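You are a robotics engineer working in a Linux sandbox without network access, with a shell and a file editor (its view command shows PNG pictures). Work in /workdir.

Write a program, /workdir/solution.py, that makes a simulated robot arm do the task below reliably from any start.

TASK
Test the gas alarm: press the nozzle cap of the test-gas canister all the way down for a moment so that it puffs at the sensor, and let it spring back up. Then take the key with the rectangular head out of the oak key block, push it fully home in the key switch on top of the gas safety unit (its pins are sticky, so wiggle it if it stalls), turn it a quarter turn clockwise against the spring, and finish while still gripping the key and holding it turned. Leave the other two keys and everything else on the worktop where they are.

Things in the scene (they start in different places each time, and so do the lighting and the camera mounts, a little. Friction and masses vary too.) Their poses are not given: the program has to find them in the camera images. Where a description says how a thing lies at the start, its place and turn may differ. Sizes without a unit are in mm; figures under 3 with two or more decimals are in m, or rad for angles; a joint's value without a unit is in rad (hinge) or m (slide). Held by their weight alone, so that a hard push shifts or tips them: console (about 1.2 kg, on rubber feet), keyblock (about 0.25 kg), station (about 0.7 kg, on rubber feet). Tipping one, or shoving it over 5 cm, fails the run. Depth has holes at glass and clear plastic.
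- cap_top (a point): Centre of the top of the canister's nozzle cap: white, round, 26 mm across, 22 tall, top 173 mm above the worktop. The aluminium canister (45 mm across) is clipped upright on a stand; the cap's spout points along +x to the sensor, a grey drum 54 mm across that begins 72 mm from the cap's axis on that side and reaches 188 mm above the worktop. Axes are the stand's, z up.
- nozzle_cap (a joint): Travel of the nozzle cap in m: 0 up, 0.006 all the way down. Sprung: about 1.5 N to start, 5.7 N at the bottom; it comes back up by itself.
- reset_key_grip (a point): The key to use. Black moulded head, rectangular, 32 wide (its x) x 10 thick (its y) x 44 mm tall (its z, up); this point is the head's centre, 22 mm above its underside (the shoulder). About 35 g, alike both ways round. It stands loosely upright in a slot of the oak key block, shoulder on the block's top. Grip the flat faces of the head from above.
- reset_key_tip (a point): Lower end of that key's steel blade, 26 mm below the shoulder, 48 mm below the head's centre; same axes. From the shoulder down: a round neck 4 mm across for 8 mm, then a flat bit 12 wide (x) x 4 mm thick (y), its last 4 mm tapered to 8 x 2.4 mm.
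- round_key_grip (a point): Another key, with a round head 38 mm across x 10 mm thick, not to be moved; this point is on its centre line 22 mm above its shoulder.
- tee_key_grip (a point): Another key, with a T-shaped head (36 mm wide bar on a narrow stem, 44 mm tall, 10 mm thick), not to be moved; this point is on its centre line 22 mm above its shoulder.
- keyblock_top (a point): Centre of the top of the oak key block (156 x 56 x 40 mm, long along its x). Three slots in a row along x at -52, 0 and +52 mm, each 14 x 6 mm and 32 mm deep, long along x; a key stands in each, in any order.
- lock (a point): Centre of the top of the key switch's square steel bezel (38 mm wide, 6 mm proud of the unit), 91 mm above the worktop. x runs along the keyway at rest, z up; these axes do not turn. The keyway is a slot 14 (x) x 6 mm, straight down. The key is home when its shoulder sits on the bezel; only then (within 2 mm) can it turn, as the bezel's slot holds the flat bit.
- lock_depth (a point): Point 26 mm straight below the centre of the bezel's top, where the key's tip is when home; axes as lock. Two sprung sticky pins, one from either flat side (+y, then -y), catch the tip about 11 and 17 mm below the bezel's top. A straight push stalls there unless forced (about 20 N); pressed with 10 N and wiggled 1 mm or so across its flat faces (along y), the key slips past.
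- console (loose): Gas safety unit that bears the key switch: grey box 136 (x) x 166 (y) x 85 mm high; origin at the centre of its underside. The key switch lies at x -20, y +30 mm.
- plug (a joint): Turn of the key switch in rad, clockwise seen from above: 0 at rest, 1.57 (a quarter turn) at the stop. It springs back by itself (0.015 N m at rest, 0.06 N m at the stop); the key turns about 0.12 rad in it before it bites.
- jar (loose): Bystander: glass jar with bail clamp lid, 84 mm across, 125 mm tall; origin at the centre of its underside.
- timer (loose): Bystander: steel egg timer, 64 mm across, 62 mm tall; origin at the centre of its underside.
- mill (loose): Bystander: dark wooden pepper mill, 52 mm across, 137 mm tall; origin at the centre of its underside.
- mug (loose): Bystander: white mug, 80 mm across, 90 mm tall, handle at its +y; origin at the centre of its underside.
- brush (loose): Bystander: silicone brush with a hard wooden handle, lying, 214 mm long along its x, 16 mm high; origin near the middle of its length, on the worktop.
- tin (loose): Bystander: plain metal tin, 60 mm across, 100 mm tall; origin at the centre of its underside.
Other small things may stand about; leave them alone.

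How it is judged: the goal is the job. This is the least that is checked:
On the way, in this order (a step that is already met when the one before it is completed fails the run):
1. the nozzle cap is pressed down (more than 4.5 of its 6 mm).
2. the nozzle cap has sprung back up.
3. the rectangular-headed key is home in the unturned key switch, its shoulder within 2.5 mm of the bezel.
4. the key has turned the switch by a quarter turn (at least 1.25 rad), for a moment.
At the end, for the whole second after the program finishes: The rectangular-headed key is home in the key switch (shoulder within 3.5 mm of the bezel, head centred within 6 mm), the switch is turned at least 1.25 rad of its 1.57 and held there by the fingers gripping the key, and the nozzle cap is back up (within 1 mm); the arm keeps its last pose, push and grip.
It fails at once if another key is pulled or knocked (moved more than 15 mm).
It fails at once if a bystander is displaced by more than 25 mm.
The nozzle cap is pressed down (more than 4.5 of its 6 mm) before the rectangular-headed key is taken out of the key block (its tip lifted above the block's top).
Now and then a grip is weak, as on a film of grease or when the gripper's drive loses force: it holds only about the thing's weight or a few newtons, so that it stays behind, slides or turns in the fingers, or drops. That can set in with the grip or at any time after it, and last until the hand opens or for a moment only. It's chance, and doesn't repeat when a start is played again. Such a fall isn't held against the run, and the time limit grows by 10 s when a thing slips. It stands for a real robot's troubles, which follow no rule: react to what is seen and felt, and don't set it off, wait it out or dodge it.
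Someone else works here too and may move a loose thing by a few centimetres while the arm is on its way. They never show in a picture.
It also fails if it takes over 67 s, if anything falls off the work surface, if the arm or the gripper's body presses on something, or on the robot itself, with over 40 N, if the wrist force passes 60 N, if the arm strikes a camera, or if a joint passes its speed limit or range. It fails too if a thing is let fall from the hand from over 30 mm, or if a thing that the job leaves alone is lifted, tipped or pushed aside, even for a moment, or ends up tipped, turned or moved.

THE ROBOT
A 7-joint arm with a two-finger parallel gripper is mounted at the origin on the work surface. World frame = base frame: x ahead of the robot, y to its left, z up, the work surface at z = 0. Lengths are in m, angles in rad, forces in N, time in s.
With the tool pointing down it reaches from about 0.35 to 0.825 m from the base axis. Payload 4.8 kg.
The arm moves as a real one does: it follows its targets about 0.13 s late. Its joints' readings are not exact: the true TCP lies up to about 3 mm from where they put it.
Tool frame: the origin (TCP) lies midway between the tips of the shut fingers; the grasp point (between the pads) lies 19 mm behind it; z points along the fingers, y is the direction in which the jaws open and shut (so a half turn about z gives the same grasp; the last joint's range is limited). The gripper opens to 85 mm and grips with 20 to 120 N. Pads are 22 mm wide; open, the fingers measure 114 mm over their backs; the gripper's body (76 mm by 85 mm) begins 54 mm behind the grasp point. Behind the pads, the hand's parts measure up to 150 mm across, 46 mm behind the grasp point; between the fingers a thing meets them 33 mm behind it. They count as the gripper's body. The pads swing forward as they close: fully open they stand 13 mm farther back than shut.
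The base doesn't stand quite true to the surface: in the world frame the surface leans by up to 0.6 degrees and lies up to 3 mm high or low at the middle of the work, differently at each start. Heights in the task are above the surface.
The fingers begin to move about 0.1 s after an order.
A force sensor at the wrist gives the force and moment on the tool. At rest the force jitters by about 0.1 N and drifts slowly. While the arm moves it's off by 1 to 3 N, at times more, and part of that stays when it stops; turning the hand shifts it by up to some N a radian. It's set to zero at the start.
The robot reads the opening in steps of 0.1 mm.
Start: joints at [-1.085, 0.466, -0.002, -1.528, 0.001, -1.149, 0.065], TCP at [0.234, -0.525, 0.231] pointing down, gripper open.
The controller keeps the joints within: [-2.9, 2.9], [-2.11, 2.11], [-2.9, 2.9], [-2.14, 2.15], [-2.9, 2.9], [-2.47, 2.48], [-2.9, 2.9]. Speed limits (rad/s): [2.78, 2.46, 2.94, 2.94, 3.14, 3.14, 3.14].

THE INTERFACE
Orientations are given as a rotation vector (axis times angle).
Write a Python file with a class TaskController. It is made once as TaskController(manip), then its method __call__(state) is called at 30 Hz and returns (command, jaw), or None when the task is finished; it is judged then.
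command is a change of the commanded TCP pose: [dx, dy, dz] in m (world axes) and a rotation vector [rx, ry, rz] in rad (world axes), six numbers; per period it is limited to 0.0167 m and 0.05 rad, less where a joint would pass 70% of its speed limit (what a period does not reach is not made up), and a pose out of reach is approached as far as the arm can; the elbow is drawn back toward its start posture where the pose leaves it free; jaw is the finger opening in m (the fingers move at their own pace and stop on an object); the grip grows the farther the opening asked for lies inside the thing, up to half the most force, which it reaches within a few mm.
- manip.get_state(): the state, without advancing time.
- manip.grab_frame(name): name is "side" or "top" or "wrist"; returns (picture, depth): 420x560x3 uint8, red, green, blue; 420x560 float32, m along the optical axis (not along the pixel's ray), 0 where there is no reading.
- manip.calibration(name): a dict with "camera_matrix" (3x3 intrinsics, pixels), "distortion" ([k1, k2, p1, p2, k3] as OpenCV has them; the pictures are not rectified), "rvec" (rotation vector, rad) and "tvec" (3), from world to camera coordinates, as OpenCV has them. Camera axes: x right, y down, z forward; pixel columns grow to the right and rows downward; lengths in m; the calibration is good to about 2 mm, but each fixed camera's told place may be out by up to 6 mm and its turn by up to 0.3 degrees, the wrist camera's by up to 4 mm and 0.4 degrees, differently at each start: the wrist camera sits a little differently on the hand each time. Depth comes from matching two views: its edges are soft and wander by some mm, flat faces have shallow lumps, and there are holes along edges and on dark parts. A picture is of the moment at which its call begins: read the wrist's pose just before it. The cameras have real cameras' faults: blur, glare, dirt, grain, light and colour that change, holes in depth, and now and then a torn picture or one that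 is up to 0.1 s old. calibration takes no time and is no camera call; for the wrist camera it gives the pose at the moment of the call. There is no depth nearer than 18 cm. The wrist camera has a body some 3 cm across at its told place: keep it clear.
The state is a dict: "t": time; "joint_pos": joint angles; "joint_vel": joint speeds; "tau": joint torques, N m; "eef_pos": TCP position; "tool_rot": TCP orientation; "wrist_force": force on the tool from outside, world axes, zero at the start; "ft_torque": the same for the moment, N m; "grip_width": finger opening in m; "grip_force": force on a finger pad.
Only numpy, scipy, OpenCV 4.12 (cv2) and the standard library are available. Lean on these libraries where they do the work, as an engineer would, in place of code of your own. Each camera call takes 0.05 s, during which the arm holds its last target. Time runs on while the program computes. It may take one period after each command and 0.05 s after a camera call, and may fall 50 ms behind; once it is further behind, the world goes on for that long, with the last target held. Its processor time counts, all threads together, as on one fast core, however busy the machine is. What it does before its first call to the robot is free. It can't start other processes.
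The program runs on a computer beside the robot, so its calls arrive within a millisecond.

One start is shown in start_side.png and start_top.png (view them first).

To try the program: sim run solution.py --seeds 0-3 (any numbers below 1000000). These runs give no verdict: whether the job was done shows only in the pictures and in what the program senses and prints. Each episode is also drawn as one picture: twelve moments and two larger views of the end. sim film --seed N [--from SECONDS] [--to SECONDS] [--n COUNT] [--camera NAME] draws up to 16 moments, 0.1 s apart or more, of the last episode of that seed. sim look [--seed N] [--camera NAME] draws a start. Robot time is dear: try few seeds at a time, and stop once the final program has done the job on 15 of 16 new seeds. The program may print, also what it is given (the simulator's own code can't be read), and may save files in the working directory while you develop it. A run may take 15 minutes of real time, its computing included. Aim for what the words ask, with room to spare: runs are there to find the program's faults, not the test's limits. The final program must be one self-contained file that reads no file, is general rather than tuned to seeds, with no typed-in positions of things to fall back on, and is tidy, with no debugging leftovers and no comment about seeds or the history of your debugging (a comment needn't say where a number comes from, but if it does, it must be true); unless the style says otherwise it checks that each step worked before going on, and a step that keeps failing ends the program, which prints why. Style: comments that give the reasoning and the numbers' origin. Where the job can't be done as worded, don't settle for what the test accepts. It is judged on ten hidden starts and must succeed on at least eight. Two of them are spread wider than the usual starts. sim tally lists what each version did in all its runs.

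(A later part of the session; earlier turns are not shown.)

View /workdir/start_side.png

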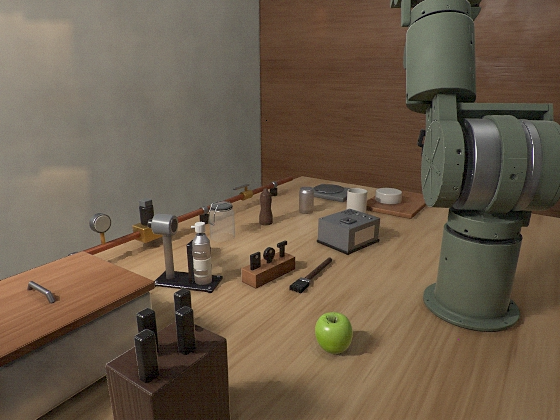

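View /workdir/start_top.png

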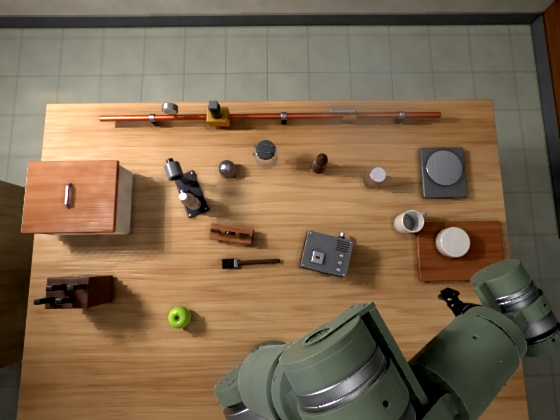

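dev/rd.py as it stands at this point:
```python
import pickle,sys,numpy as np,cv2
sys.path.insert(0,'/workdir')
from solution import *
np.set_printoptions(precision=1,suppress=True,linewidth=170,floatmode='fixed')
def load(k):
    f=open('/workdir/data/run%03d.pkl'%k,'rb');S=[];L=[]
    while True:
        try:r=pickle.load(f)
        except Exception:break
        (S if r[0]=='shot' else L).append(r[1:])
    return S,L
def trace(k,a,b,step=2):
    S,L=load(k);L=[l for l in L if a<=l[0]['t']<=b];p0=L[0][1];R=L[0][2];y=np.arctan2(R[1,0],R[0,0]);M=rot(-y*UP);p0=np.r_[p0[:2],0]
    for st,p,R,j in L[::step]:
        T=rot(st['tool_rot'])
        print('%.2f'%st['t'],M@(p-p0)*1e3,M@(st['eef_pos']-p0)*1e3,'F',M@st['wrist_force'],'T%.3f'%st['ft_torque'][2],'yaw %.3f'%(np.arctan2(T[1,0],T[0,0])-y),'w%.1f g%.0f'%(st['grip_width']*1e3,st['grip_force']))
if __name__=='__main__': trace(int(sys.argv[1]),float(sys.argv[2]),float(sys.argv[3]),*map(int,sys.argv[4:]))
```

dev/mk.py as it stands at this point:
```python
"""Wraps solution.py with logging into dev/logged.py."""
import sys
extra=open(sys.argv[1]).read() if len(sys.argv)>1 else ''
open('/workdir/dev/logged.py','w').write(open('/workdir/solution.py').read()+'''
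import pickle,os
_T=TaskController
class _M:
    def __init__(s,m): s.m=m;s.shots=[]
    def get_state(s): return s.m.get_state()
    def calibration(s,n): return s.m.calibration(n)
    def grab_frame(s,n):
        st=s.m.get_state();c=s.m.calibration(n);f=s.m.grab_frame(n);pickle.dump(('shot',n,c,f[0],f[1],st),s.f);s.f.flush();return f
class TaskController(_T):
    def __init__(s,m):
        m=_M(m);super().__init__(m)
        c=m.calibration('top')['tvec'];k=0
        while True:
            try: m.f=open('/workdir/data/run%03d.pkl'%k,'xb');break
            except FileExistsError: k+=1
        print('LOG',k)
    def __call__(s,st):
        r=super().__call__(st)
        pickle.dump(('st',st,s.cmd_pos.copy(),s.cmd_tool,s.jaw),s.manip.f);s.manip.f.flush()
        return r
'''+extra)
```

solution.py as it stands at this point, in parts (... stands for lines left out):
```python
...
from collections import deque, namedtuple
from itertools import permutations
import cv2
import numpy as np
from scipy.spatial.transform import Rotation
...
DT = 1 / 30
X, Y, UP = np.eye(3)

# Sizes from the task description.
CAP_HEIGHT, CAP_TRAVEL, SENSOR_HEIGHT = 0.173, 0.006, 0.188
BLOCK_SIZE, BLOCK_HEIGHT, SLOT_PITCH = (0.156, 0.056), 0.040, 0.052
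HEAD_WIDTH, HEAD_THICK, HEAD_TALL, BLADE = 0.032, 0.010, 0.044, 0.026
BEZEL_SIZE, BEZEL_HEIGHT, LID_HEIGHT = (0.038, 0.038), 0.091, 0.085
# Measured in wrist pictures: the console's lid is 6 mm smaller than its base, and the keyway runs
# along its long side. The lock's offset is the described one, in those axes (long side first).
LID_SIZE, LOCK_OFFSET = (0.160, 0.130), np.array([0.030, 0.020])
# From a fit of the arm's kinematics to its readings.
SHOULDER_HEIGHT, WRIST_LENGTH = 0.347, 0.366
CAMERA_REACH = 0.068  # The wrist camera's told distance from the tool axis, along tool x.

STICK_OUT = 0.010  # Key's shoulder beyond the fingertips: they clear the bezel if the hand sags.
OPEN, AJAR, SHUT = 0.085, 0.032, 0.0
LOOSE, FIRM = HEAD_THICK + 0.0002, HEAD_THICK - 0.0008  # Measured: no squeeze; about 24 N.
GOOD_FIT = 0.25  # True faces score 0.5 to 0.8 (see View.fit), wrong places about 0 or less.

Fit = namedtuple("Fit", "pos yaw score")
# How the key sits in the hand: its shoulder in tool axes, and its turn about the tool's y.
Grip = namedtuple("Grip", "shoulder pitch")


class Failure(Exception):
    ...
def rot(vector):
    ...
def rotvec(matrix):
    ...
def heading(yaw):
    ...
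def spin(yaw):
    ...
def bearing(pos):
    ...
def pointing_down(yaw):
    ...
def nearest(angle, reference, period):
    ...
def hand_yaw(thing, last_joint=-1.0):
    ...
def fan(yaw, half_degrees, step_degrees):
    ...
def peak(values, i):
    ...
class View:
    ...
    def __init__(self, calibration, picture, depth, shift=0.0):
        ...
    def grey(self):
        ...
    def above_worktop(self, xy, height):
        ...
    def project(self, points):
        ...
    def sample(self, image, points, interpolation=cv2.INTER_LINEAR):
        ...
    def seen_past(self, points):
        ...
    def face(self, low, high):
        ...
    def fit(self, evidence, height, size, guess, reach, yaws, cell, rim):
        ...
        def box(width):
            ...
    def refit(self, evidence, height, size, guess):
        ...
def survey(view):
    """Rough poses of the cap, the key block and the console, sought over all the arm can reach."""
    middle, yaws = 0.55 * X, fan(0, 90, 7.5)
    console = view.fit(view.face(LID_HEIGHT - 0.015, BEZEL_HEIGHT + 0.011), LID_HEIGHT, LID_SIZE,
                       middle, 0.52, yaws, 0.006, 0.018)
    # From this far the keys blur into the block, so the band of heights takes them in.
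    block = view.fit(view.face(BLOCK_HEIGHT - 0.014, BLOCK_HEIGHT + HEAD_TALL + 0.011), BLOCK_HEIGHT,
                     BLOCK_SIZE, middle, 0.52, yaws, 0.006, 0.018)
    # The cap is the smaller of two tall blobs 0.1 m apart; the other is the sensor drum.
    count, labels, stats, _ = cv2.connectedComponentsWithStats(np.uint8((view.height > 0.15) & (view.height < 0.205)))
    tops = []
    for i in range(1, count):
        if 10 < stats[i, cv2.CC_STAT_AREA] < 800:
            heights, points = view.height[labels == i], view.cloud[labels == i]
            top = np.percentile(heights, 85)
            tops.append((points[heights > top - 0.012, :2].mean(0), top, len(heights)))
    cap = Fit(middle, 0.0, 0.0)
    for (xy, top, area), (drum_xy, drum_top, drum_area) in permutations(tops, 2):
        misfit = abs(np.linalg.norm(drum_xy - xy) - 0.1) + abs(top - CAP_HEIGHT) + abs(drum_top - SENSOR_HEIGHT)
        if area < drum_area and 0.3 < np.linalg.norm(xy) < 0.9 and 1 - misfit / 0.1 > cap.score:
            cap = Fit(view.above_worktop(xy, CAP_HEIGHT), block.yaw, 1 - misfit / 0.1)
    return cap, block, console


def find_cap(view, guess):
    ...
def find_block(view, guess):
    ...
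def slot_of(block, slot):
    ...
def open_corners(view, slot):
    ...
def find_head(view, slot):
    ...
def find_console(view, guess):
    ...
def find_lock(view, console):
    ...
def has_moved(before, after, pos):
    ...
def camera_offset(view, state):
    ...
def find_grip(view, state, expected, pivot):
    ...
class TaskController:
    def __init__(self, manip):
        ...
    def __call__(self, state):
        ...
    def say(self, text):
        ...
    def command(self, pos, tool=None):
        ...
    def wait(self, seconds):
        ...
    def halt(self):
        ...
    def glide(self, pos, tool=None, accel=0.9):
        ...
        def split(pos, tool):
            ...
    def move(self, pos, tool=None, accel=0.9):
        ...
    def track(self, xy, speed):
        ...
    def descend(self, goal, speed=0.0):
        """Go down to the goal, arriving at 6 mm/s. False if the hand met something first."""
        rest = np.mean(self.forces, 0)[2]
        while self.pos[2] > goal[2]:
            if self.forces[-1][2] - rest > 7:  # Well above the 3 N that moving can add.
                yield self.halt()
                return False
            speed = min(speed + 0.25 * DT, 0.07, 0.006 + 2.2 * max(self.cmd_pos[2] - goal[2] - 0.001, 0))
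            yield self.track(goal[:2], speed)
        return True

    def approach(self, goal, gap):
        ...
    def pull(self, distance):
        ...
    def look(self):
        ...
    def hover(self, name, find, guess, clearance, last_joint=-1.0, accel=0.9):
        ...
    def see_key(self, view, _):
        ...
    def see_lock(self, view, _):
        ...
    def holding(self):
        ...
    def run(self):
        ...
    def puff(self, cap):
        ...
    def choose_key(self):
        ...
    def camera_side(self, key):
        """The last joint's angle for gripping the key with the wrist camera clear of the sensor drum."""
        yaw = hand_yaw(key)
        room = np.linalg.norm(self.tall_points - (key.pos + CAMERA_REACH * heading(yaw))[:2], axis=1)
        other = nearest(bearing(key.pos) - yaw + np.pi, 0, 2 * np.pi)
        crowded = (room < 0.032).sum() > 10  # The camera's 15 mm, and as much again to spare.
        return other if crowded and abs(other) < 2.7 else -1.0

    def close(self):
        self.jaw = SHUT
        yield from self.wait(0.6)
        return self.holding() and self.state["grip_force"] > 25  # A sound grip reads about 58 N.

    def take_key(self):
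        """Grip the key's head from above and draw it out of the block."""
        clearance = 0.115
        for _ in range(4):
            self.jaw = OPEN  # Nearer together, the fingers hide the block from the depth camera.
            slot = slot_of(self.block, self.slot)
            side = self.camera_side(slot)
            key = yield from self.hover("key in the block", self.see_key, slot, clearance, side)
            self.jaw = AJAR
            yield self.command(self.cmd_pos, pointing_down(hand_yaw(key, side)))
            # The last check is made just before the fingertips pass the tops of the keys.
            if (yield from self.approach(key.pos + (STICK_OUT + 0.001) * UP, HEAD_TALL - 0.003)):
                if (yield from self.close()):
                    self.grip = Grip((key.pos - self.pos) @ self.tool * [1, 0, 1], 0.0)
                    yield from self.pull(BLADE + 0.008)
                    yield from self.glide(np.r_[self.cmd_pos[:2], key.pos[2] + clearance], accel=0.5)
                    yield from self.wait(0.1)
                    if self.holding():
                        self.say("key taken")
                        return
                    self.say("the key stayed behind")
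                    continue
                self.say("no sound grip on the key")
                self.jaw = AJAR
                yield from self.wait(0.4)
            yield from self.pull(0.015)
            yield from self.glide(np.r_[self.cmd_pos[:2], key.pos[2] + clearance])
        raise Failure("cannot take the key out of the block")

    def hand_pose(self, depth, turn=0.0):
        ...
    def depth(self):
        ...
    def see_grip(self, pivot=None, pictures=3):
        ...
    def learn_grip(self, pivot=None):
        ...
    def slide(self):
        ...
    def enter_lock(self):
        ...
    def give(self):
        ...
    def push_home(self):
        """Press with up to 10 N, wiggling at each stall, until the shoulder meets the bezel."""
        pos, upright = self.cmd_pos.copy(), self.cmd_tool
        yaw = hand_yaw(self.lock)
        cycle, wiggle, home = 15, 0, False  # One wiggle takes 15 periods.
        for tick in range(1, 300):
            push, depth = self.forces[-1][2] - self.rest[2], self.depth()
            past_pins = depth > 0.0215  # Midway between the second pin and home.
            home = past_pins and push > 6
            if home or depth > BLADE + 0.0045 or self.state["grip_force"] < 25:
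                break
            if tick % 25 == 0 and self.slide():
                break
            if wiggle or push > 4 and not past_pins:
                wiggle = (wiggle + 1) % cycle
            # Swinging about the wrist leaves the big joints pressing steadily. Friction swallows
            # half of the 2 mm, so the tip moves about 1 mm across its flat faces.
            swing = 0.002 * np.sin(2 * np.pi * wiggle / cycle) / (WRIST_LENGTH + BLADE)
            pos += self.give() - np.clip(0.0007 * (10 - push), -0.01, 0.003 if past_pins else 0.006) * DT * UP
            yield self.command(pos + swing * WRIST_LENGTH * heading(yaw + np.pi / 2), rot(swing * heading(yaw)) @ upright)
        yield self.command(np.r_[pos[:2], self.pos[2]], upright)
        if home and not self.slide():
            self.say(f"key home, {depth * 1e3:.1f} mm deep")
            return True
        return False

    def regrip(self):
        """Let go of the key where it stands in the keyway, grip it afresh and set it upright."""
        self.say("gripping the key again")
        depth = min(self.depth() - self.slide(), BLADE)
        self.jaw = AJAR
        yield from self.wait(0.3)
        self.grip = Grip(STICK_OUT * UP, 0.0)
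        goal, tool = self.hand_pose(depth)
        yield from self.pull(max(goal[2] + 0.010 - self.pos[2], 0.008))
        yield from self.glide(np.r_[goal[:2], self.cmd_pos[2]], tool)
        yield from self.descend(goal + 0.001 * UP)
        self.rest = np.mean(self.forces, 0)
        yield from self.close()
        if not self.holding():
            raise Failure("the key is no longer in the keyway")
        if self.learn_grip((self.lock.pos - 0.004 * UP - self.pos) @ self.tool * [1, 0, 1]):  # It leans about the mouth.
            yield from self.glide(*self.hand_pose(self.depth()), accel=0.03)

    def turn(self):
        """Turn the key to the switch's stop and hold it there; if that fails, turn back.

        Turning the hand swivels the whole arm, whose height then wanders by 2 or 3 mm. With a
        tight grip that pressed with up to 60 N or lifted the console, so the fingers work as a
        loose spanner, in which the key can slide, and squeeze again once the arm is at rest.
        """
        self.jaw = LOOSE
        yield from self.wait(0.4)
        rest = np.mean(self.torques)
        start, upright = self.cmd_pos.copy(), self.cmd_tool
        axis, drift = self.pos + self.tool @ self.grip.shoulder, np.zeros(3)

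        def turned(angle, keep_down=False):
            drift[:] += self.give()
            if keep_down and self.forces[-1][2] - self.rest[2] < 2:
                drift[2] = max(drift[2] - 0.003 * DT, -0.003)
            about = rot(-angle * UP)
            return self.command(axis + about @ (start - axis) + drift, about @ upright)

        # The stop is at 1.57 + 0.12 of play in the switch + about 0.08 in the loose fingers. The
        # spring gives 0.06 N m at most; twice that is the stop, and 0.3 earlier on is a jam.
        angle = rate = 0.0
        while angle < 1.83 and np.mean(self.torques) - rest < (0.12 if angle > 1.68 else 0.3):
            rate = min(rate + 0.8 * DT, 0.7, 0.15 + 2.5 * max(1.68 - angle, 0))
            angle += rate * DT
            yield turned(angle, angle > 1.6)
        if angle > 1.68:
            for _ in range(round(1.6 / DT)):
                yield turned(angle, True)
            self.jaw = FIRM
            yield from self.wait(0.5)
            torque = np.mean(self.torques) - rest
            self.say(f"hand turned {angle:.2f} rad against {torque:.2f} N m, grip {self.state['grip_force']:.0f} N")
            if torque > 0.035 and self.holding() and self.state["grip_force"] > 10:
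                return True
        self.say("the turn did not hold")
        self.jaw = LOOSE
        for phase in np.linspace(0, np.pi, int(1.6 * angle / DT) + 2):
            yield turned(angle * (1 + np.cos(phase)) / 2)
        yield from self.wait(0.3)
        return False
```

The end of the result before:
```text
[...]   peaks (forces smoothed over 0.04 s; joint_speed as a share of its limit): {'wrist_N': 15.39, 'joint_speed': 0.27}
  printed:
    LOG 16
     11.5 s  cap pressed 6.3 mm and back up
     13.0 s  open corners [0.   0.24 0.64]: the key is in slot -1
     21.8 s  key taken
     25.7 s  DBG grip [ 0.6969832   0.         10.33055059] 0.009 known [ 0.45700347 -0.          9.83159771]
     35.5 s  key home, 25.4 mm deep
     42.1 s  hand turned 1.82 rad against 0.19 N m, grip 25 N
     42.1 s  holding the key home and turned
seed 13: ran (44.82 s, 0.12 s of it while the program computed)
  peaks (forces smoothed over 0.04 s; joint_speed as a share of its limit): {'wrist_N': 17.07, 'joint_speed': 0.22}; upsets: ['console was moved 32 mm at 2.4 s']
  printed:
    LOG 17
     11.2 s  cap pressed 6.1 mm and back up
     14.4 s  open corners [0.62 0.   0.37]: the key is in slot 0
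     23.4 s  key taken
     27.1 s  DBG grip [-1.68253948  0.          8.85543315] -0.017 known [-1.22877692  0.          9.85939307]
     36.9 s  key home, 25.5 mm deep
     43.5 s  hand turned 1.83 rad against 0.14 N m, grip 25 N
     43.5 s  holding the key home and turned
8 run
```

```bash
cd /workdir; python3 dev/rd.py 13 18.9 20.2 2 | cut -c1-6,45-;echo;python3 dev/rd.py 12 20.4 21.6 2| cut -c1-6,45-; echo; python3 dev/rd.py 14 36 47.5 6
cat > dev/gf.py <<'E'
import sys;sys.path.insert(0,'dev')
from rd import *
for k in map(int,sys.argv[1:]):
    S,L=load(k);o=[];prev=None
    for st,p,R,j in L:
        s=(round(j*1e3,1),'strong' if st['grip_force']>40 else 'mid' if st['grip_force']>15 else 'weak',round(st['grip_width']*500)*2)
        if s!=prev and st['t']>15 and j<.011 and st['grip_width']<.014:o.append('%.1f:j%.0f,%.0fN,w%.1f'%(st['t'],j*1e3,st['grip_force'],st['grip_width']*1e3))
        prev=s
    print(k,*o)
E
python3 dev/gf.py 6 7 8 10 11 12 13 14 15 16 17
```

```bash
cd /workdir; ls -t pics | head -12; cp $(ls -t pics/film_*_10.png | head -1) pics/a.png
```

View /workdir/pics/a.png

```text
18.90 1.2  0.6  0.1] T-0.051 yaw -0.001 w32.0 g0
18.97 1.0  0.6  0.2] T-0.040 yaw -0.001 w32.0 g0
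19.03 0.7  0.8  0.2] T-0.037 yaw -0.001 w32.0 g0
19.10 1.0  0.5  0.2] T-0.030 yaw -0.001 w32.0 g0
19.17 1.0  0.5 -0.0] T-0.035 yaw -0.001 w23.6 g0
19.23 0.9  0.5 -0.0] T-0.033 yaw -0.001 w13.7 g0
19.30 0.4  0.7  9.1] T-0.027 yaw -0.001 w9.3 g60
19.37 3.1  0.8  7.9] T-0.038 yaw -0.001 w9.3 g60
19.43 3.3  0.5  8.1] T-0.024 yaw -0.000 w9.3 g60
19.50 1.8  0.3  3.7] T-0.036 yaw -0.000 w9.3 g59
19.57 1.0  0.3  0.3] T-0.035 yaw -0.000 w9.8 g15
19.63 1.1  0.4  1.0] T-0.033 yaw -0.000 w9.9 g12
19.70 1.2  0.3  1.3] T-0.034 yaw -0.000 w9.9 g11
19.77 1.2  0.3  0.2] T-0.043 yaw -0.000 w18.2 g0
19.83 1.0  0.4  0.3] T-0.035 yaw -0.000 w28.2 g0
19.90 1.0  0.5  0.2] T-0.036 yaw -0.000 w31.9 g0
19.97 0.9  0.4  0.3] T-0.035 yaw 0.000 w32.0 g0
20.03 0.9  0.3  0.5] T-0.034 yaw 0.000 w32.0 g0
20.10 0.9  0.4  0.3] T-0.025 yaw 0.000 w32.0 g0
20.17 0.9  0.5  0.2] T-0.033 yaw 0.000 w32.0 g0

20.43 .6 0.6 0.0] T-0.008 yaw 0.000 w32.0 g0
20.49 0.3  0.6 -0.2] T-0.025 yaw 0.000 w32.0 g0
20.56 0.4  1.0 -0.2] T-0.015 yaw 0.000 w32.0 g0
20.62 0.4  0.4 -0.4] T-0.024 yaw 0.000 w23.6 g0
20.69 0.3  0.7 -0.2] T-0.011 yaw 0.000 w13.7 g0
20.76 .7 0.7 9.1] T-0.021 yaw 0.000 w9.3 g60
20.82 0.9 -0.2  6.3] T-0.006 yaw 0.000 w9.3 g59
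20.89 1.0 -0.9  4.9] T-0.014 yaw 0.000 w9.3 g59
20.96 0.5 -0.6  4.0] T-0.012 yaw 0.000 w9.3 g59
21.02 0.3  0.7 -0.5] T-0.020 yaw -0.000 w9.8 g19
21.09 0.5  0.7 -0.5] T-0.012 yaw -0.000 w9.8 g16
21.16 0.3  0.8 -0.4] T-0.015 yaw -0.000 w9.8 g16
21.23 0.5  0.7 -0.2] T-0.014 yaw -0.000 w18.2 g0
21.29 0.4  0.8 -0.2] T-0.024 yaw -0.000 w28.1 g0
21.36 0.3  0.8 -0.1] T-0.010 yaw -0.000 w31.9 g0
21.43 0.4  0.9 -0.1] T-0.012 yaw -0.000 w32.0 g0
21.49 0.4  0.6 -0.1] T-0.023 yaw -0.000 w32.0 g0
21.56 0.4  0.8 -0.2] T-0.018 yaw -0.000 w32.0 g0

36.02 [  0.0   0.0 101.7] [ -1.8   1.1 102.8] F [ 6.0 -3.8  3.3] T-0.010 yaw -0.002 w9.3 g59
36.22 [  0.2  -0.1 101.1] [ -1.8   1.0 102.2] F [ 6.2 -2.9  2.5] T0.000 yaw -0.003 w9.3 g59
36.42 [  0.4  -0.0 100.5] [ -1.8   0.9 101.7] F [ 6.4 -1.8  2.5] T0.001 yaw -0.003 w9.3 g59
36.72 [  0.4  -0.0 101.2] [ -1.8   1.1 101.2] F [ 7.3 -3.6 11.5] T-0.010 yaw -0.004 w9.3 g60
36.92 [  0.4  -0.0 101.2] [ -1.9   1.2 101.1] F [ 0.4 -1.6  1.2] T-0.001 yaw -0.004 w10.2 g1
37.12 [  0.4  -0.0 101.2] [ -1.6   1.1 101.1] F [-1.0 -1.4  0.1] T0.004 yaw -0.003 w10.2 g0
37.32 [  0.3  -0.1 101.2] [  1.0   0.5 101.1] F [-1.7  0.3  1.7] T0.009 yaw -0.014 w10.2 g1
37.52 [  0.2  -0.4 101.2] [  0.5   1.9 101.4] F [ -1.5 -10.6   4.6] T0.041 yaw -0.061 w10.2 g9
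37.72 [  0.1  -0.8 101.2] [  0.3   1.7 101.1] F [-0.7 -3.8  4.1] T0.039 yaw -0.141 w10.2 g2
37.92 [ -0.1  -1.0 101.2] [ -0.0   1.1 100.6] F [ 0.6 -1.7  3.4] T0.049 yaw -0.252 w10.2 g2
38.12 [ -0.4  -1.2 101.2] [ -0.3   0.9 100.5] F [-0.2 -1.8  5.0] T0.050 yaw -0.388 w10.2 g2
38.32 [ -0.7  -1.4 101.2] [ -0.5   0.7 100.4] F [ 1.2 -1.8  5.8] T0.064 yaw -0.527 w10.2 g3
38.52 [ -1.0  -1.5 101.2] [ -0.6   0.6 100.4] F [ 2.5 -0.6  6.4] T0.070 yaw -0.667 w10.2 g4
38.72 [ -1.4  -1.6 101.2] [ -0.8   0.5 100.4] F [ 3.2 -1.4  6.6] T0.083 yaw -0.807 w10.2 g4
38.92 [ -1.6  -1.6 101.2] [ -1.0   0.4 100.4] F [ 4.6 -0.4  7.7] T0.073 yaw -0.947 w10.2 g5
39.12 [ -1.9  -1.6 101.2] [ -1.2   0.4 100.4] F [ 4.6 -0.5  7.4] T0.073 yaw -1.087 w10.2 g6
39.32 [ -2.1  -1.5 101.2] [ -1.4   0.4 100.5] F [ 5.5 -0.4  7.0] T0.092 yaw -1.227 w10.2 g6
39.52 [ -2.3  -1.3 101.2] [ -1.5   0.5 100.5] F [ 5.0 -1.1  8.3] T0.091 yaw -1.368 w10.2 g6
39.72 [ -2.4  -1.2 101.2] [ -1.7   0.6 100.4] F [ 5.9 -1.0  8.8] T0.100 yaw -1.502 w10.2 g7
39.92 [ -2.3  -1.0 101.2] [ -1.7   0.6 100.4] F [ 6.4 -0.6 11.0] T0.088 yaw -1.596 w10.2 g7
40.12 [ -2.2  -1.0 101.2] [ -1.7   0.6 100.4] F [ 5.1 -0.9 10.7] T0.101 yaw -1.656 w10.2 g7
40.32 [ -2.3  -0.9 101.2] [-0.6  0.0 99.8] F [-3.5  2.0 11.2] T0.115 yaw -1.692 w10.2 g6
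40.52 [ -2.4  -0.8 101.2] [-0.7 -0.7 99.1] F [-4.1  4.9  9.7] T0.109 yaw -1.722 w10.2 g6
40.72 [ -2.4  -0.7 100.7] [-0.5 -1.0 99.3] F [-3.4 -2.5  0.1] T0.091 yaw -1.751 w10.2 g4
40.92 [ -2.5  -0.6 100.1] [ -0.9  -0.4 100.1] F [-0.8 -1.3 -4.8] T0.084 yaw -1.782 w10.2 g4
41.12 [-2.5 -0.6 99.5] [ -1.5  -0.5 100.6] F [ 4.0  0.3 -2.9] T0.152 yaw -1.813 w10.2 g6
41.32 [-2.3 -0.5 99.4] [ -1.7  -0.7 100.3] F [5.7 1.4 7.1] T0.178 yaw -1.825 w10.2 g7
41.52 [-2.2 -0.5 99.4] [ -1.6  -0.7 100.4] F [4.9 0.8 3.3] T0.157 yaw -1.826 w10.2 g7
41.72 [-2.1 -0.5 99.4] [ -1.6  -0.7 100.4] F [4.5 0.5 3.5] T0.158 yaw -1.826 w10.2 g7
41.92 [-2.0 -0.5 99.4] [ -1.6  -0.7 100.3] F [4.4 0.4 4.0] T0.158 yaw -1.826 w10.2 g7
42.12 [-1.8 -0.4 99.4] [ -1.6  -0.7 100.3] F [4.6 0.1 4.4] T0.165 yaw -1.826 w10.2 g7
42.32 [-1.7 -0.4 99.4] [ -1.6  -0.7 100.3] F [ 4.5 -0.3  5.0] T0.163 yaw -1.826 w10.2 g7
42.52 [-1.6 -0.4 99.4] [ -1.5  -0.7 100.3] F [ 4.6 -0.6  5.4] T0.165 yaw -1.826 w10.2 g7
42.72 [-1.6 -0.4 99.4] [ -1.5  -0.7 100.3] F [ 4.3 -0.6  4.9] T0.160 yaw -1.826 w10.2 g7
42.92 [-1.6 -0.4 99.4] [ -1.3  -0.7 100.3] F [ 5.4 -0.7  5.6] T0.179 yaw -1.825 w9.8 g25
43.12 [-1.6 -0.4 99.4] [ -1.5  -0.5 100.1] F [ 1.6 -0.2  0.2] T0.054 yaw -1.826 w11.4 g2
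43.32 [-1.5 -0.4 99.4] [ -1.9  -0.2 100.0] F [ 4.3 -4.3  2.1] T0.116 yaw -1.826 w15.4 g7
43.52 [-1.4 -0.5 99.4] [ -1.4  -0.7 100.0] F [ 1.9 -3.9 -1.1] T0.099 yaw -1.807 w10.4 g8
43.72 [-1.3 -0.7 99.4] [ -1.4  -0.7 100.0] F [ 1.6 -3.7 -2.0] T0.054 yaw -1.749 w10.3 g6
43.92 [-1.0 -0.9 99.4] [ -1.2  -0.8 100.1] F [ 2.2 -3.3 -2.7] T0.057 yaw -1.653 w10.3 g5
44.12 [-0.6 -1.0 99.4] [ -0.9  -0.9 100.1] F [ 1.7 -2.6 -3.1] T0.046 yaw -1.524 w10.3 g5
44.32 [-0.2 -1.1 99.4] [ -0.6  -0.9 100.1] F [ 1.4 -1.6 -2.4] T0.046 yaw -1.367 w10.3 g4
44.52 [ 0.3 -1.2 99.4] [ -0.2  -0.9 100.2] F [ 0.6 -1.3 -2.5] T0.022 yaw -1.189 w10.3 g3
44.72 [ 0.7 -1.1 99.4] [  0.1  -0.8 100.2] F [-0.2 -0.8 -1.7] T0.036 yaw -0.999 w10.3 g2
44.92 [ 1.2 -0.9 99.4] [  0.5  -0.6 100.2] F [ 0.2 -1.5 -1.8] T0.015 yaw -0.804 w10.2 g2
45.12 [ 1.6 -0.7 99.4] [  0.8  -0.4 100.3] F [ 0.1 -0.4 -1.4] T0.021 yaw -0.615 w10.2 g1
45.32 [ 1.9 -0.5 99.4] [  1.0  -0.2 100.3] F [-0.5 -0.1 -0.9] T0.013 yaw -0.439 w10.2 g0
45.52 [ 2.1 -0.2 99.4] [  1.3   0.1 100.4] F [-0.4 -0.6 -0.2] T0.012 yaw -0.285 w10.2 g0
45.72 [ 2.3 -0.0 99.4] [  1.5   0.3 100.4] F [-0.7 -0.6 -0.3] T0.009 yaw -0.160 w10.2 g0
45.92 [ 2.4  0.1 99.4] [  1.6   0.5 100.4] F [ 0.1 -0.8 -0.0] T0.003 yaw -0.069 w10.2 g0
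46.12 [ 2.4  0.2 99.4] [  1.1   0.7 100.4] F [-0.5 -1.3 -0.5] T0.004 yaw -0.013 w10.2 g0
46.32 [ 2.4  0.2 99.4] [  0.2   2.7 100.6] F [-0.9 -7.7  0.6] T-0.006 yaw 0.001 w10.2 g7
46.57 [ 2.4  0.2 99.4] [  0.7   2.5 101.8] F [-0.5 -0.3 -0.1] T-0.001 yaw 0.001 w10.2 g0
46.77 [ 2.4  0.2 99.4] [  1.7   0.2 100.6] F [-0.3 -0.9  0.2] T0.010 yaw 0.001 w31.6 g0
46.97 [  1.9  -1.5 106.2] [  2.2  -0.5 100.4] F [-0.4 -1.0 -0.4] T0.016 yaw 0.000 w32.0 g0
47.17 [  2.1  -0.9 109.9] [  2.3  -0.2 104.3] F [ 0.0 -0.6 -0.2] T0.001 yaw 0.000 w32.0 g0
47.37 [  1.8   0.3 110.1] [  2.1  -0.7 111.1] F [ 0.0 -0.5  0.3] T-0.001 yaw 0.000 w32.0 g0
6 19.3:j0,0N,w13.7 19.3:j0,60N,w9.3 35.1:j10,61N,w9.3 35.3:j10,1N,w10.1 41.3:j9,7N,w10.2 41.4:j9,25N,w9.8
7 19.3:j0,0N,w13.7 19.3:j0,60N,w9.4 35.4:j10,60N,w9.3 35.5:j10,1N,w10.1 41.5:j9,7N,w10.2 41.6:j9,25N,w9.8
8 20.8:j0,0N,w13.7 20.8:j0,59N,w9.3 42.4:j10,60N,w9.3 42.5:j10,2N,w10.1 48.5:j9,8N,w10.2 48.6:j9,24N,w9.8
10 21.0:j0,0N,w13.7 21.1:j0,60N,w9.3 37.4:j10,60N,w9.3 37.5:j10,0N,w10.1 43.5:j9,7N,w10.2 43.6:j9,25N,w9.8
11 24.7:j0,0N,w13.7 24.8:j0,60N,w9.3 40.7:j10,61N,w9.3 40.9:j10,2N,w10.1 46.8:j9,8N,w10.2 47.0:j9,25N,w9.8
12 20.7:j0,0N,w13.7 20.7:j0,60N,w9.3 21.0:j0,28N,w9.7 27.6:j0,0N,w13.7 27.7:j0,60N,w9.3 50.4:j10,60N,w9.3 50.6:j10,1N,w10.1 55.8:j9,6N,w10.2 55.9:j9,24N,w9.8
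13 19.2:j0,0N,w13.7 19.3:j0,59N,w9.3 19.5:j0,31N,w9.6 26.3:j0,0N,w13.7 26.3:j0,59N,w9.3 42.8:j10,60N,w9.3 42.9:j10,0N,w10.1 48.2:j9,6N,w10.2 48.4:j9,24N,w9.7
14 19.5:j0,0N,w13.7 19.5:j0,60N,w9.3 36.6:j10,60N,w9.3 36.8:j10,1N,w10.1 42.7:j9,7N,w10.2 42.8:j9,25N,w9.8 43.1:j9,6N,w10.2 43.1:j9,2N,w11.4 43.1:j9,2N,w13.1 43.4:j10,8N,w11.1 43.4:j10,10N,w10.5 48.9:j0,0N,w13.7 48.9:j0,58N,w9.3 49.7:j10,60N,w9.3 49.9:j10,9N,w10.2 55.8:j9,8N,w10.2 56.0:j9,25N,w9.8
15 21.8:j0,0N,w13.7 21.8:j0,59N,w9.3 37.5:j10,60N,w9.3 37.7:j10,0N,w10.1 43.7:j9,7N,w10.2 43.8:j9,24N,w9.8
16 19.2:j0,0N,w13.7 19.2:j0,59N,w9.3 35.5:j10,60N,w9.3 35.7:j10,0N,w10.1 41.6:j9,6N,w10.2 41.7:j9,25N,w9.8
17 20.8:j0,0N,w13.7 20.8:j0,60N,w9.3 36.9:j10,60N,w9.3 37.0:j10,1N,w10.1 43.0:j9,6N,w10.2 43.1:j9,25N,w9.8
```

```text
film_29_13.png
film_29_12.png
film_29_11.png
film_29_10.png
film_29_9.png
film_29_8.png
film_29_7.png
film_29_6.png
a.png
film_21_5.png
film_21_4.png
film_21_3.png
```

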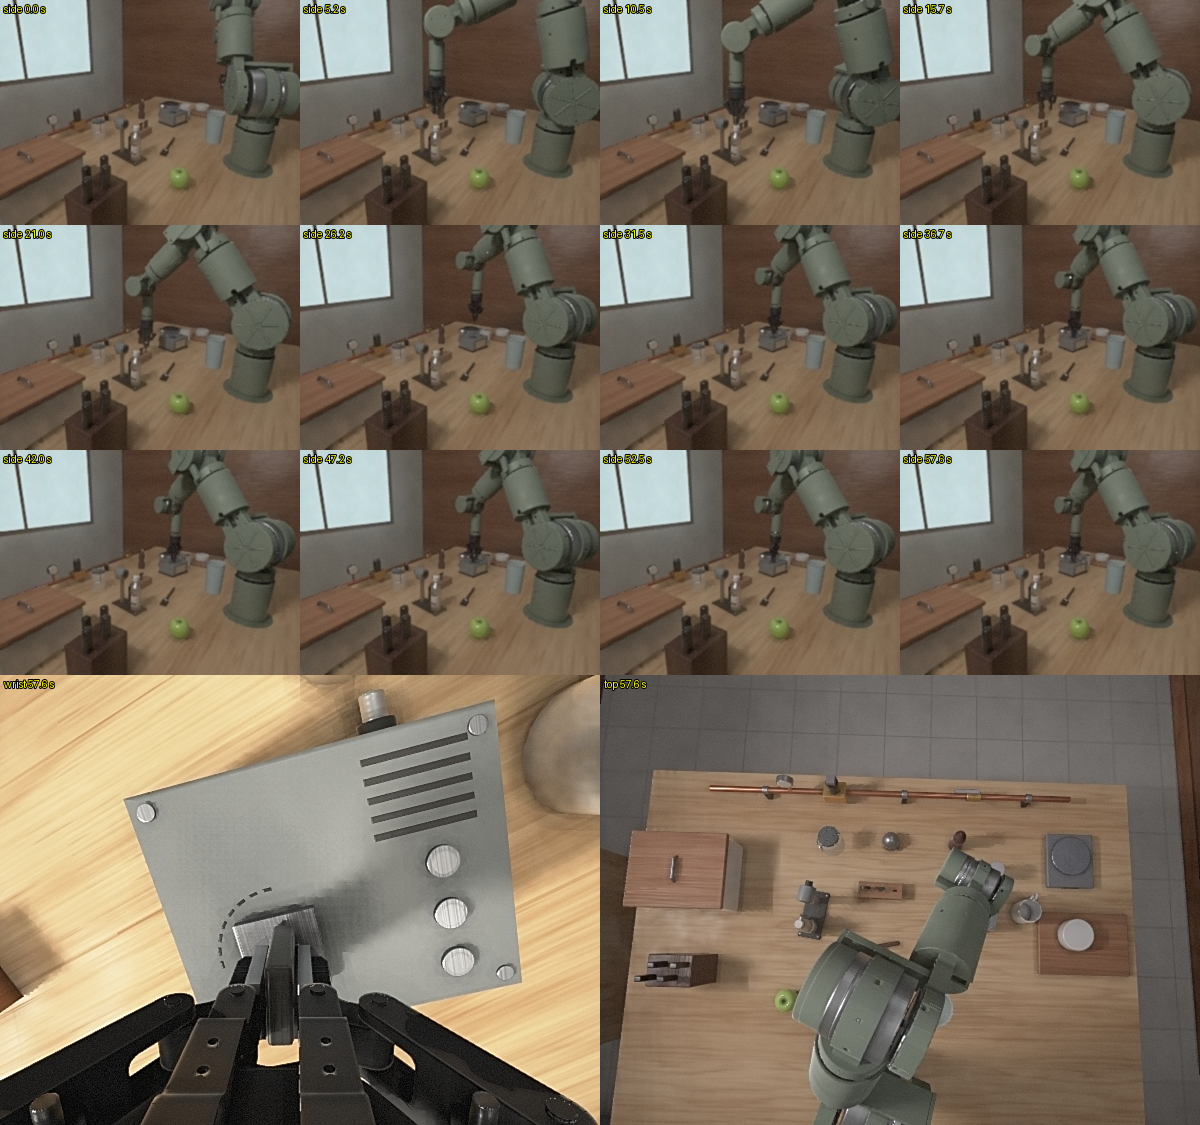

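```bash
cd /workdir; python3 - <<'E'
s=open('solution.py').read()
a=s.index("    # The cap is the smaller of two tall blobs");b=s.index("    cap = Fit(middle, 0.0, 0.0)")
s=s[:a]+'''    # The cap is the smaller of two tall blobs 0.1 m apart; the other is the sensor drum. Blobs are
    # formed in plan (6 mm cells), where tall neighbours do not overlap as they can in the picture.
    tall = (view.height > 0.15) & (view.height < 0.205) & (np.linalg.norm(view.cloud[..., :2], axis=-1) < 1.0)
    points, heights = view.cloud[tall][:, :2], view.height[tall]
    cells = tuple(np.int32((points.T + 1.0) / 0.006))
    plan = np.zeros((334, 334), np.uint8)
    plan[cells] = 1
    labels = cv2.connectedComponents(plan)[1][cells]
    tops = []
    for label, area in enumerate(np.bincount(labels)):
        if 10 < area < 800:
            top = np.percentile(heights[labels == label], 85)
            tops.append((points[(labels == label) & (heights > top - 0.012)].mean(0), top, area))
'''+s[b:]
s=s.replace("0.07, 0.006 + 2.2 *","0.08, 0.006 + 2.6 *")
a=s.index("    def close(self)");b=s.index("    def take_key")
s=s[:a]+'''    def close(self):
        """Grip the key, afresh if the grip is weak (a sound one reads about 58 N)."""
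        for _ in range(3):
            self.jaw = SHUT
            yield from self.wait(0.6)
            if not self.holding():
                break
            if self.state["grip_force"] > WEAK_GRIP:
                return True
            self.say("the grip is weak")
            yield from self.release()
        return False

    def release(self):
        self.jaw = AJAR
        yield from self.wait(0.4)

'''+s[b:]
s=s.replace('''                self.say("no sound grip on the key")
                self.jaw = AJAR
                yield from self.wait(0.4)
''','''                self.say("no sound grip on the key")
                yield from self.release()
''')
s=s.replace('self.state["grip_force"] < 25','self.state["grip_force"] < WEAK_GRIP')
s=s.replace("GOOD_FIT = ","WEAK_GRIP = 25  # A sound grip with the jaws sent shut reads about 58 N.\nGOOD_FIT = ").replace(" (a sound one reads about 58 N)","")
a=s.index("        depth = min(self.depth() - self.slide(), BLADE)");b=s.index("        if self.learn_grip((self.lock.pos")
s=s[:a]+'''        depth = np.clip(self.depth() - self.slide(), FIRST_PIN, BLADE)  # Let go, it sinks onto a pin.
        yield from self.release()
        self.grip = Grip(STICK_OUT * UP, 0.0)
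        goal, tool = self.hand_pose(depth)
        if np.linalg.norm(goal - self.pos) > 0.003:
            yield from self.pull(max(goal[2] - self.pos[2], 0) + 0.008)
            yield from self.glide(np.r_[goal[:2], self.cmd_pos[2]], tool)
            yield from self.descend(goal + 0.001 * UP)
        self.grip = Grip((self.lock.pos + (BLADE - depth) * UP - self.pos) @ self.tool * [1, 0, 1], 0.0)
        self.rest = np.mean(self.forces, 0)
        if not (yield from self.close()):
            raise Failure("cannot grip the key in the keyway")
'''+s[b:]
s=s.replace("BEZEL_SIZE, BEZEL_HEIGHT, LID_HEIGHT = (0.038, 0.038), 0.091, 0.085\n","BEZEL_SIZE, BEZEL_HEIGHT, LID_HEIGHT = (0.038, 0.038), 0.091, 0.085\nFIRST_PIN, SECOND_PIN = 0.011, 0.017\n")
s=s.replace("depth > 0.0215  # Midway between the second pin and home.","depth > (SECOND_PIN + BLADE) / 2")
s=s.replace("rate + 0.8 * DT, 0.7,","rate + 1.0 * DT, 0.85,")
open('solution.py','w').write(s)
E
cat > dev/t14.py <<'E'
import sys,time,glob;sys.path.insert(0,'dev')
from rd import *
for k in map(int,sys.argv[1:]):
    S,L=load(k);v=View(*S[1][1:4]);r=survey(v);o=[]
    for f,rad in zip(r,(.05,.11,.14)):
        w=View(*S[1][1:4]);w.height[np.linalg.norm(w.cloud[...,:2]-f.pos[:2],axis=-1)<rad]=0;o.append(round(survey(w)[len(o)].score,2))
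    print(k,*['%s %.0f %.2f |'%(f.pos[:2]*1e3,np.degrees(f.yaw),f.score) for f in r],o)
E
python3 dev/t14.py 2 3 4 5 6 7 10 11 12 13 14 15 16 17
cat > dev/inj.py <<'E'

_L=TaskController
class TaskController(_L):
    """Fault injection: overrides the jaw so that the grip is weak, and hides that from grip_force."""
    def __init__(s,m):
        super().__init__(m);s.mode=MODES[int(s.manip.f.name[-7:-4])%len(MODES)];print('MODE',s.mode);s.on=False;s.done=False;s.t0=None;s.n=0
    def __call__(s,st):
        if s.on:
            st=dict(st,grip_force=58.,grip_width=st['grip_width']-.0005)
        r=super().__call__(st)
        if r is None: return r
        c,j=r
        if s.t0 is None and j==0 and abs(st['grip_width']-.0094)<.0003 and st['grip_force']>50: s.t0=st['t']
        if s.t0 and not s.done and not s.on:
            if s.mode=='behind' and st['t']>s.t0+.1: s.on=True
            if s.mode=='air' and st['t']>s.t0+3.5: s.on=True
            if s.mode=='lock' and hasattr(s,'rest') and s.depth()>.002: s.on=True
            if s.mode=='pin2' and hasattr(s,'rest') and s.depth()>.016: s.on=True
        if s.on:
            s.n+=1
            if j>.02 or (s.mode=='air' and s.n>AIR): s.on=False;s.done=True
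            else: j=max(j,{'behind':.0104,'air':.0101}.get(s.mode,.00993))
        return c,j
MODES=['behind','lock','air','pin2'];AIR=3
E
python3 dev/mk.py dev/inj.py; sim run dev/logged.py --seeds 14-17 | grep -v drawn
```

```text
2 [507.6 243.4] 83 0.94 | [498.3  58.2] 83 0.71 | [ 444.5 -278.9] 71 0.78 | [0.0, 0.46, -0.14]
3 [542.6 439.7] -90 0.94 | [633.2 152.4] -90 0.79 | [ 467.9 -333.3] -72 0.78 | [0.0, 0.42, -0.21]
4 [409.0 218.7] 58 0.93 | [649.1  47.3] 58 0.73 | [ 425.9 -369.5] 74 0.81 | [0.0, 0.43, -0.18]
5 [532.8 318.3] 86 0.93 | [548.0 146.0] 86 0.72 | [ 627.4 -243.5] 80 0.79 | [0.0, 0.49, -0.28]
6 [409.2 382.1] 78 0.93 | [565.3  96.7] 78 0.73 | [ 601.0 -207.1] 81 0.82 | [0.0, 0.5, -0.21]
7 [572.2 377.6] 82 0.94 | [499.1  31.7] 82 0.72 | [ 555.3 -356.4] 86 0.80 | [0.0, 0.49, -0.2]
10 [408.9 382.7] -75 0.91 | [654.5  -2.3] -75 0.76 | [ 424.3 -315.2] -77 0.79 | [0.0, 0.45, -0.17]
11 [435.5 277.1] 60 0.96 | [520.6  -8.3] 60 0.71 | [ 542.5 -215.5] -79 0.78 | [0.0, 0.45, -0.2]
12 [485.5 413.8] -66 0.91 | [520.6 150.1] -66 0.77 | [ 598.9 -270.8] -78 0.77 | [0.0, 0.44, -0.16]
13 [548.1 317.9] 66 0.95 | [697.9 -34.3] 66 0.78 | [ 516.2 -313.3] -90 0.78 | [0.0, 0.46, -0.18]
14 [456.8 266.9] -90 0.96 | [589.2  25.1] -90 0.74 | [ 536.2 -299.8] 76 0.79 | [0.0, 0.47, -0.31]
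15 [465.6 230.8] 50 0.96 | [483.4   0.5] 50 0.73 | [ 554.6 -203.2] 85 0.76 | [0.0, 0.51, -0.23]
16 [582.3 375.7] 67 0.92 | [613.4 153.3] 67 0.77 | [ 590.3 -221.8] 77 0.80 | [0.0, 0.49, -0.2]
17 [449.1 425.5] 57 0.97 | [518.3 -33.7] 57 0.68 | [ 670.9 -135.2] 81 0.79 | [0.0, 0.51, -0.21]
seed 14: ran (55.35 s, 0.12 s of it while the program computed)
  peaks (forces smoothed over 0.04 s; joint_speed as a share of its limit): {'wrist_N': 18.29, 'joint_speed': 0.27}
  printed:
    LOG 21
    MODE lock
     12.1 s  cap pressed 6.4 mm and back up
     13.1 s  open corners [0.34 0.66 0.  ]: the key is in slot 1
     19.6 s  the grip is weak
     22.9 s  key taken
     26.6 s  DBG grip [ 1.20271248  0.         14.12073476] 0.035 known [0.10337833 0.         9.63992371]
     26.6 s  the key sticks out 14 mm and leans 2 degrees
     36.0 s  key home, 25.3 mm deep
     41.5 s  hand turned 1.70 rad against 0.01 N m, grip 58 N
     41.5 s  the turn did not hold
     44.5 s  gripping the key again
     47.2 s  DBG grip [3.46541300e-03 0.00000000e+00 1.22268047e+01] 0.000 known [-1.20910956  0.         10.72680472]
     47.8 s  key home, 26.1 mm deep
     54.0 s  hand turned 1.83 rad against 0.16 N m, grip 25 N
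     54.0 s  holding the key home and turned
seed 15: ran (43.78 s, 0.12 s of it while the program computed)
  peaks (forces smoothed over 0.04 s; joint_speed as a share of its limit): {'wrist_N': 18.07, 'joint_speed': 0.25}
  printed:
    LOG 19
    MODE pin2
     11.5 s  cap pressed 6.2 mm and back up
     13.6 s  open corners [0.3  0.68 0.01]: the key is in slot 1
     22.4 s  key taken
     26.6 s  DBG grip [-1.17775991  0.         10.89118309] 0.009 known [-1.4221029  -0.          9.89118309]
     36.2 s  key home, 25.8 mm deep
     42.5 s  hand turned 1.83 rad against 0.15 N m, grip 58 N
     42.5 s  holding the key home and turned
seed 16: ran (45.23 s, 0.12 s of it while the program computed)
  peaks (forces smoothed over 0.04 s; joint_speed as a share of its limit): {'wrist_N': 16.05, 'joint_speed': 0.26}; upsets: ['console was moved 20 mm at 1.3 s']
  printed:
    LOG 20
    MODE behind
     11.6 s  cap pressed 6.3 mm and back up
     13.7 s  open corners [0.01 0.23 0.7 ]: the key is in slot -1
     22.2 s  key taken
     26.0 s  DBG grip [6.45584756 0.         5.38620178] 0.279 known [-0.0216303  -0.          9.79655193]
     26.0 s  the key sticks out 5 mm and leans 16 degrees
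     29.0 s  it has been moved
     31.1 s  DBG grip [5.13748358 0.         8.24255978] 0.209 known [6.45584756 0.         5.38620178]
     31.1 s  the key sticks out 8 mm and leans 12 degrees
     40.3 s  the key has slid 4 mm in the fingers
     40.5 s  gripping the key again
     40.5 s  the key has slid 4 mm in the fingers
     43.9 s  giving up: cannot grip the key in the keyway
seed 17: ran (28.05 s, 0.1 s of it while the program computed)
  peaks (forces smoothed over 0.04 s; joint_speed as a share of its limit): {'wrist_N': 14.15, 'joint_speed': 0.27}
  printed:
    LOG 18
    MODE air
     12.2 s  cap pressed 6.3 mm and back up
     14.2 s  open corners [0.33 0.   0.66]: the key is in slot 0
     22.9 s  key taken
     26.7 s  giving up: the key fell out of the hand
4 run
```

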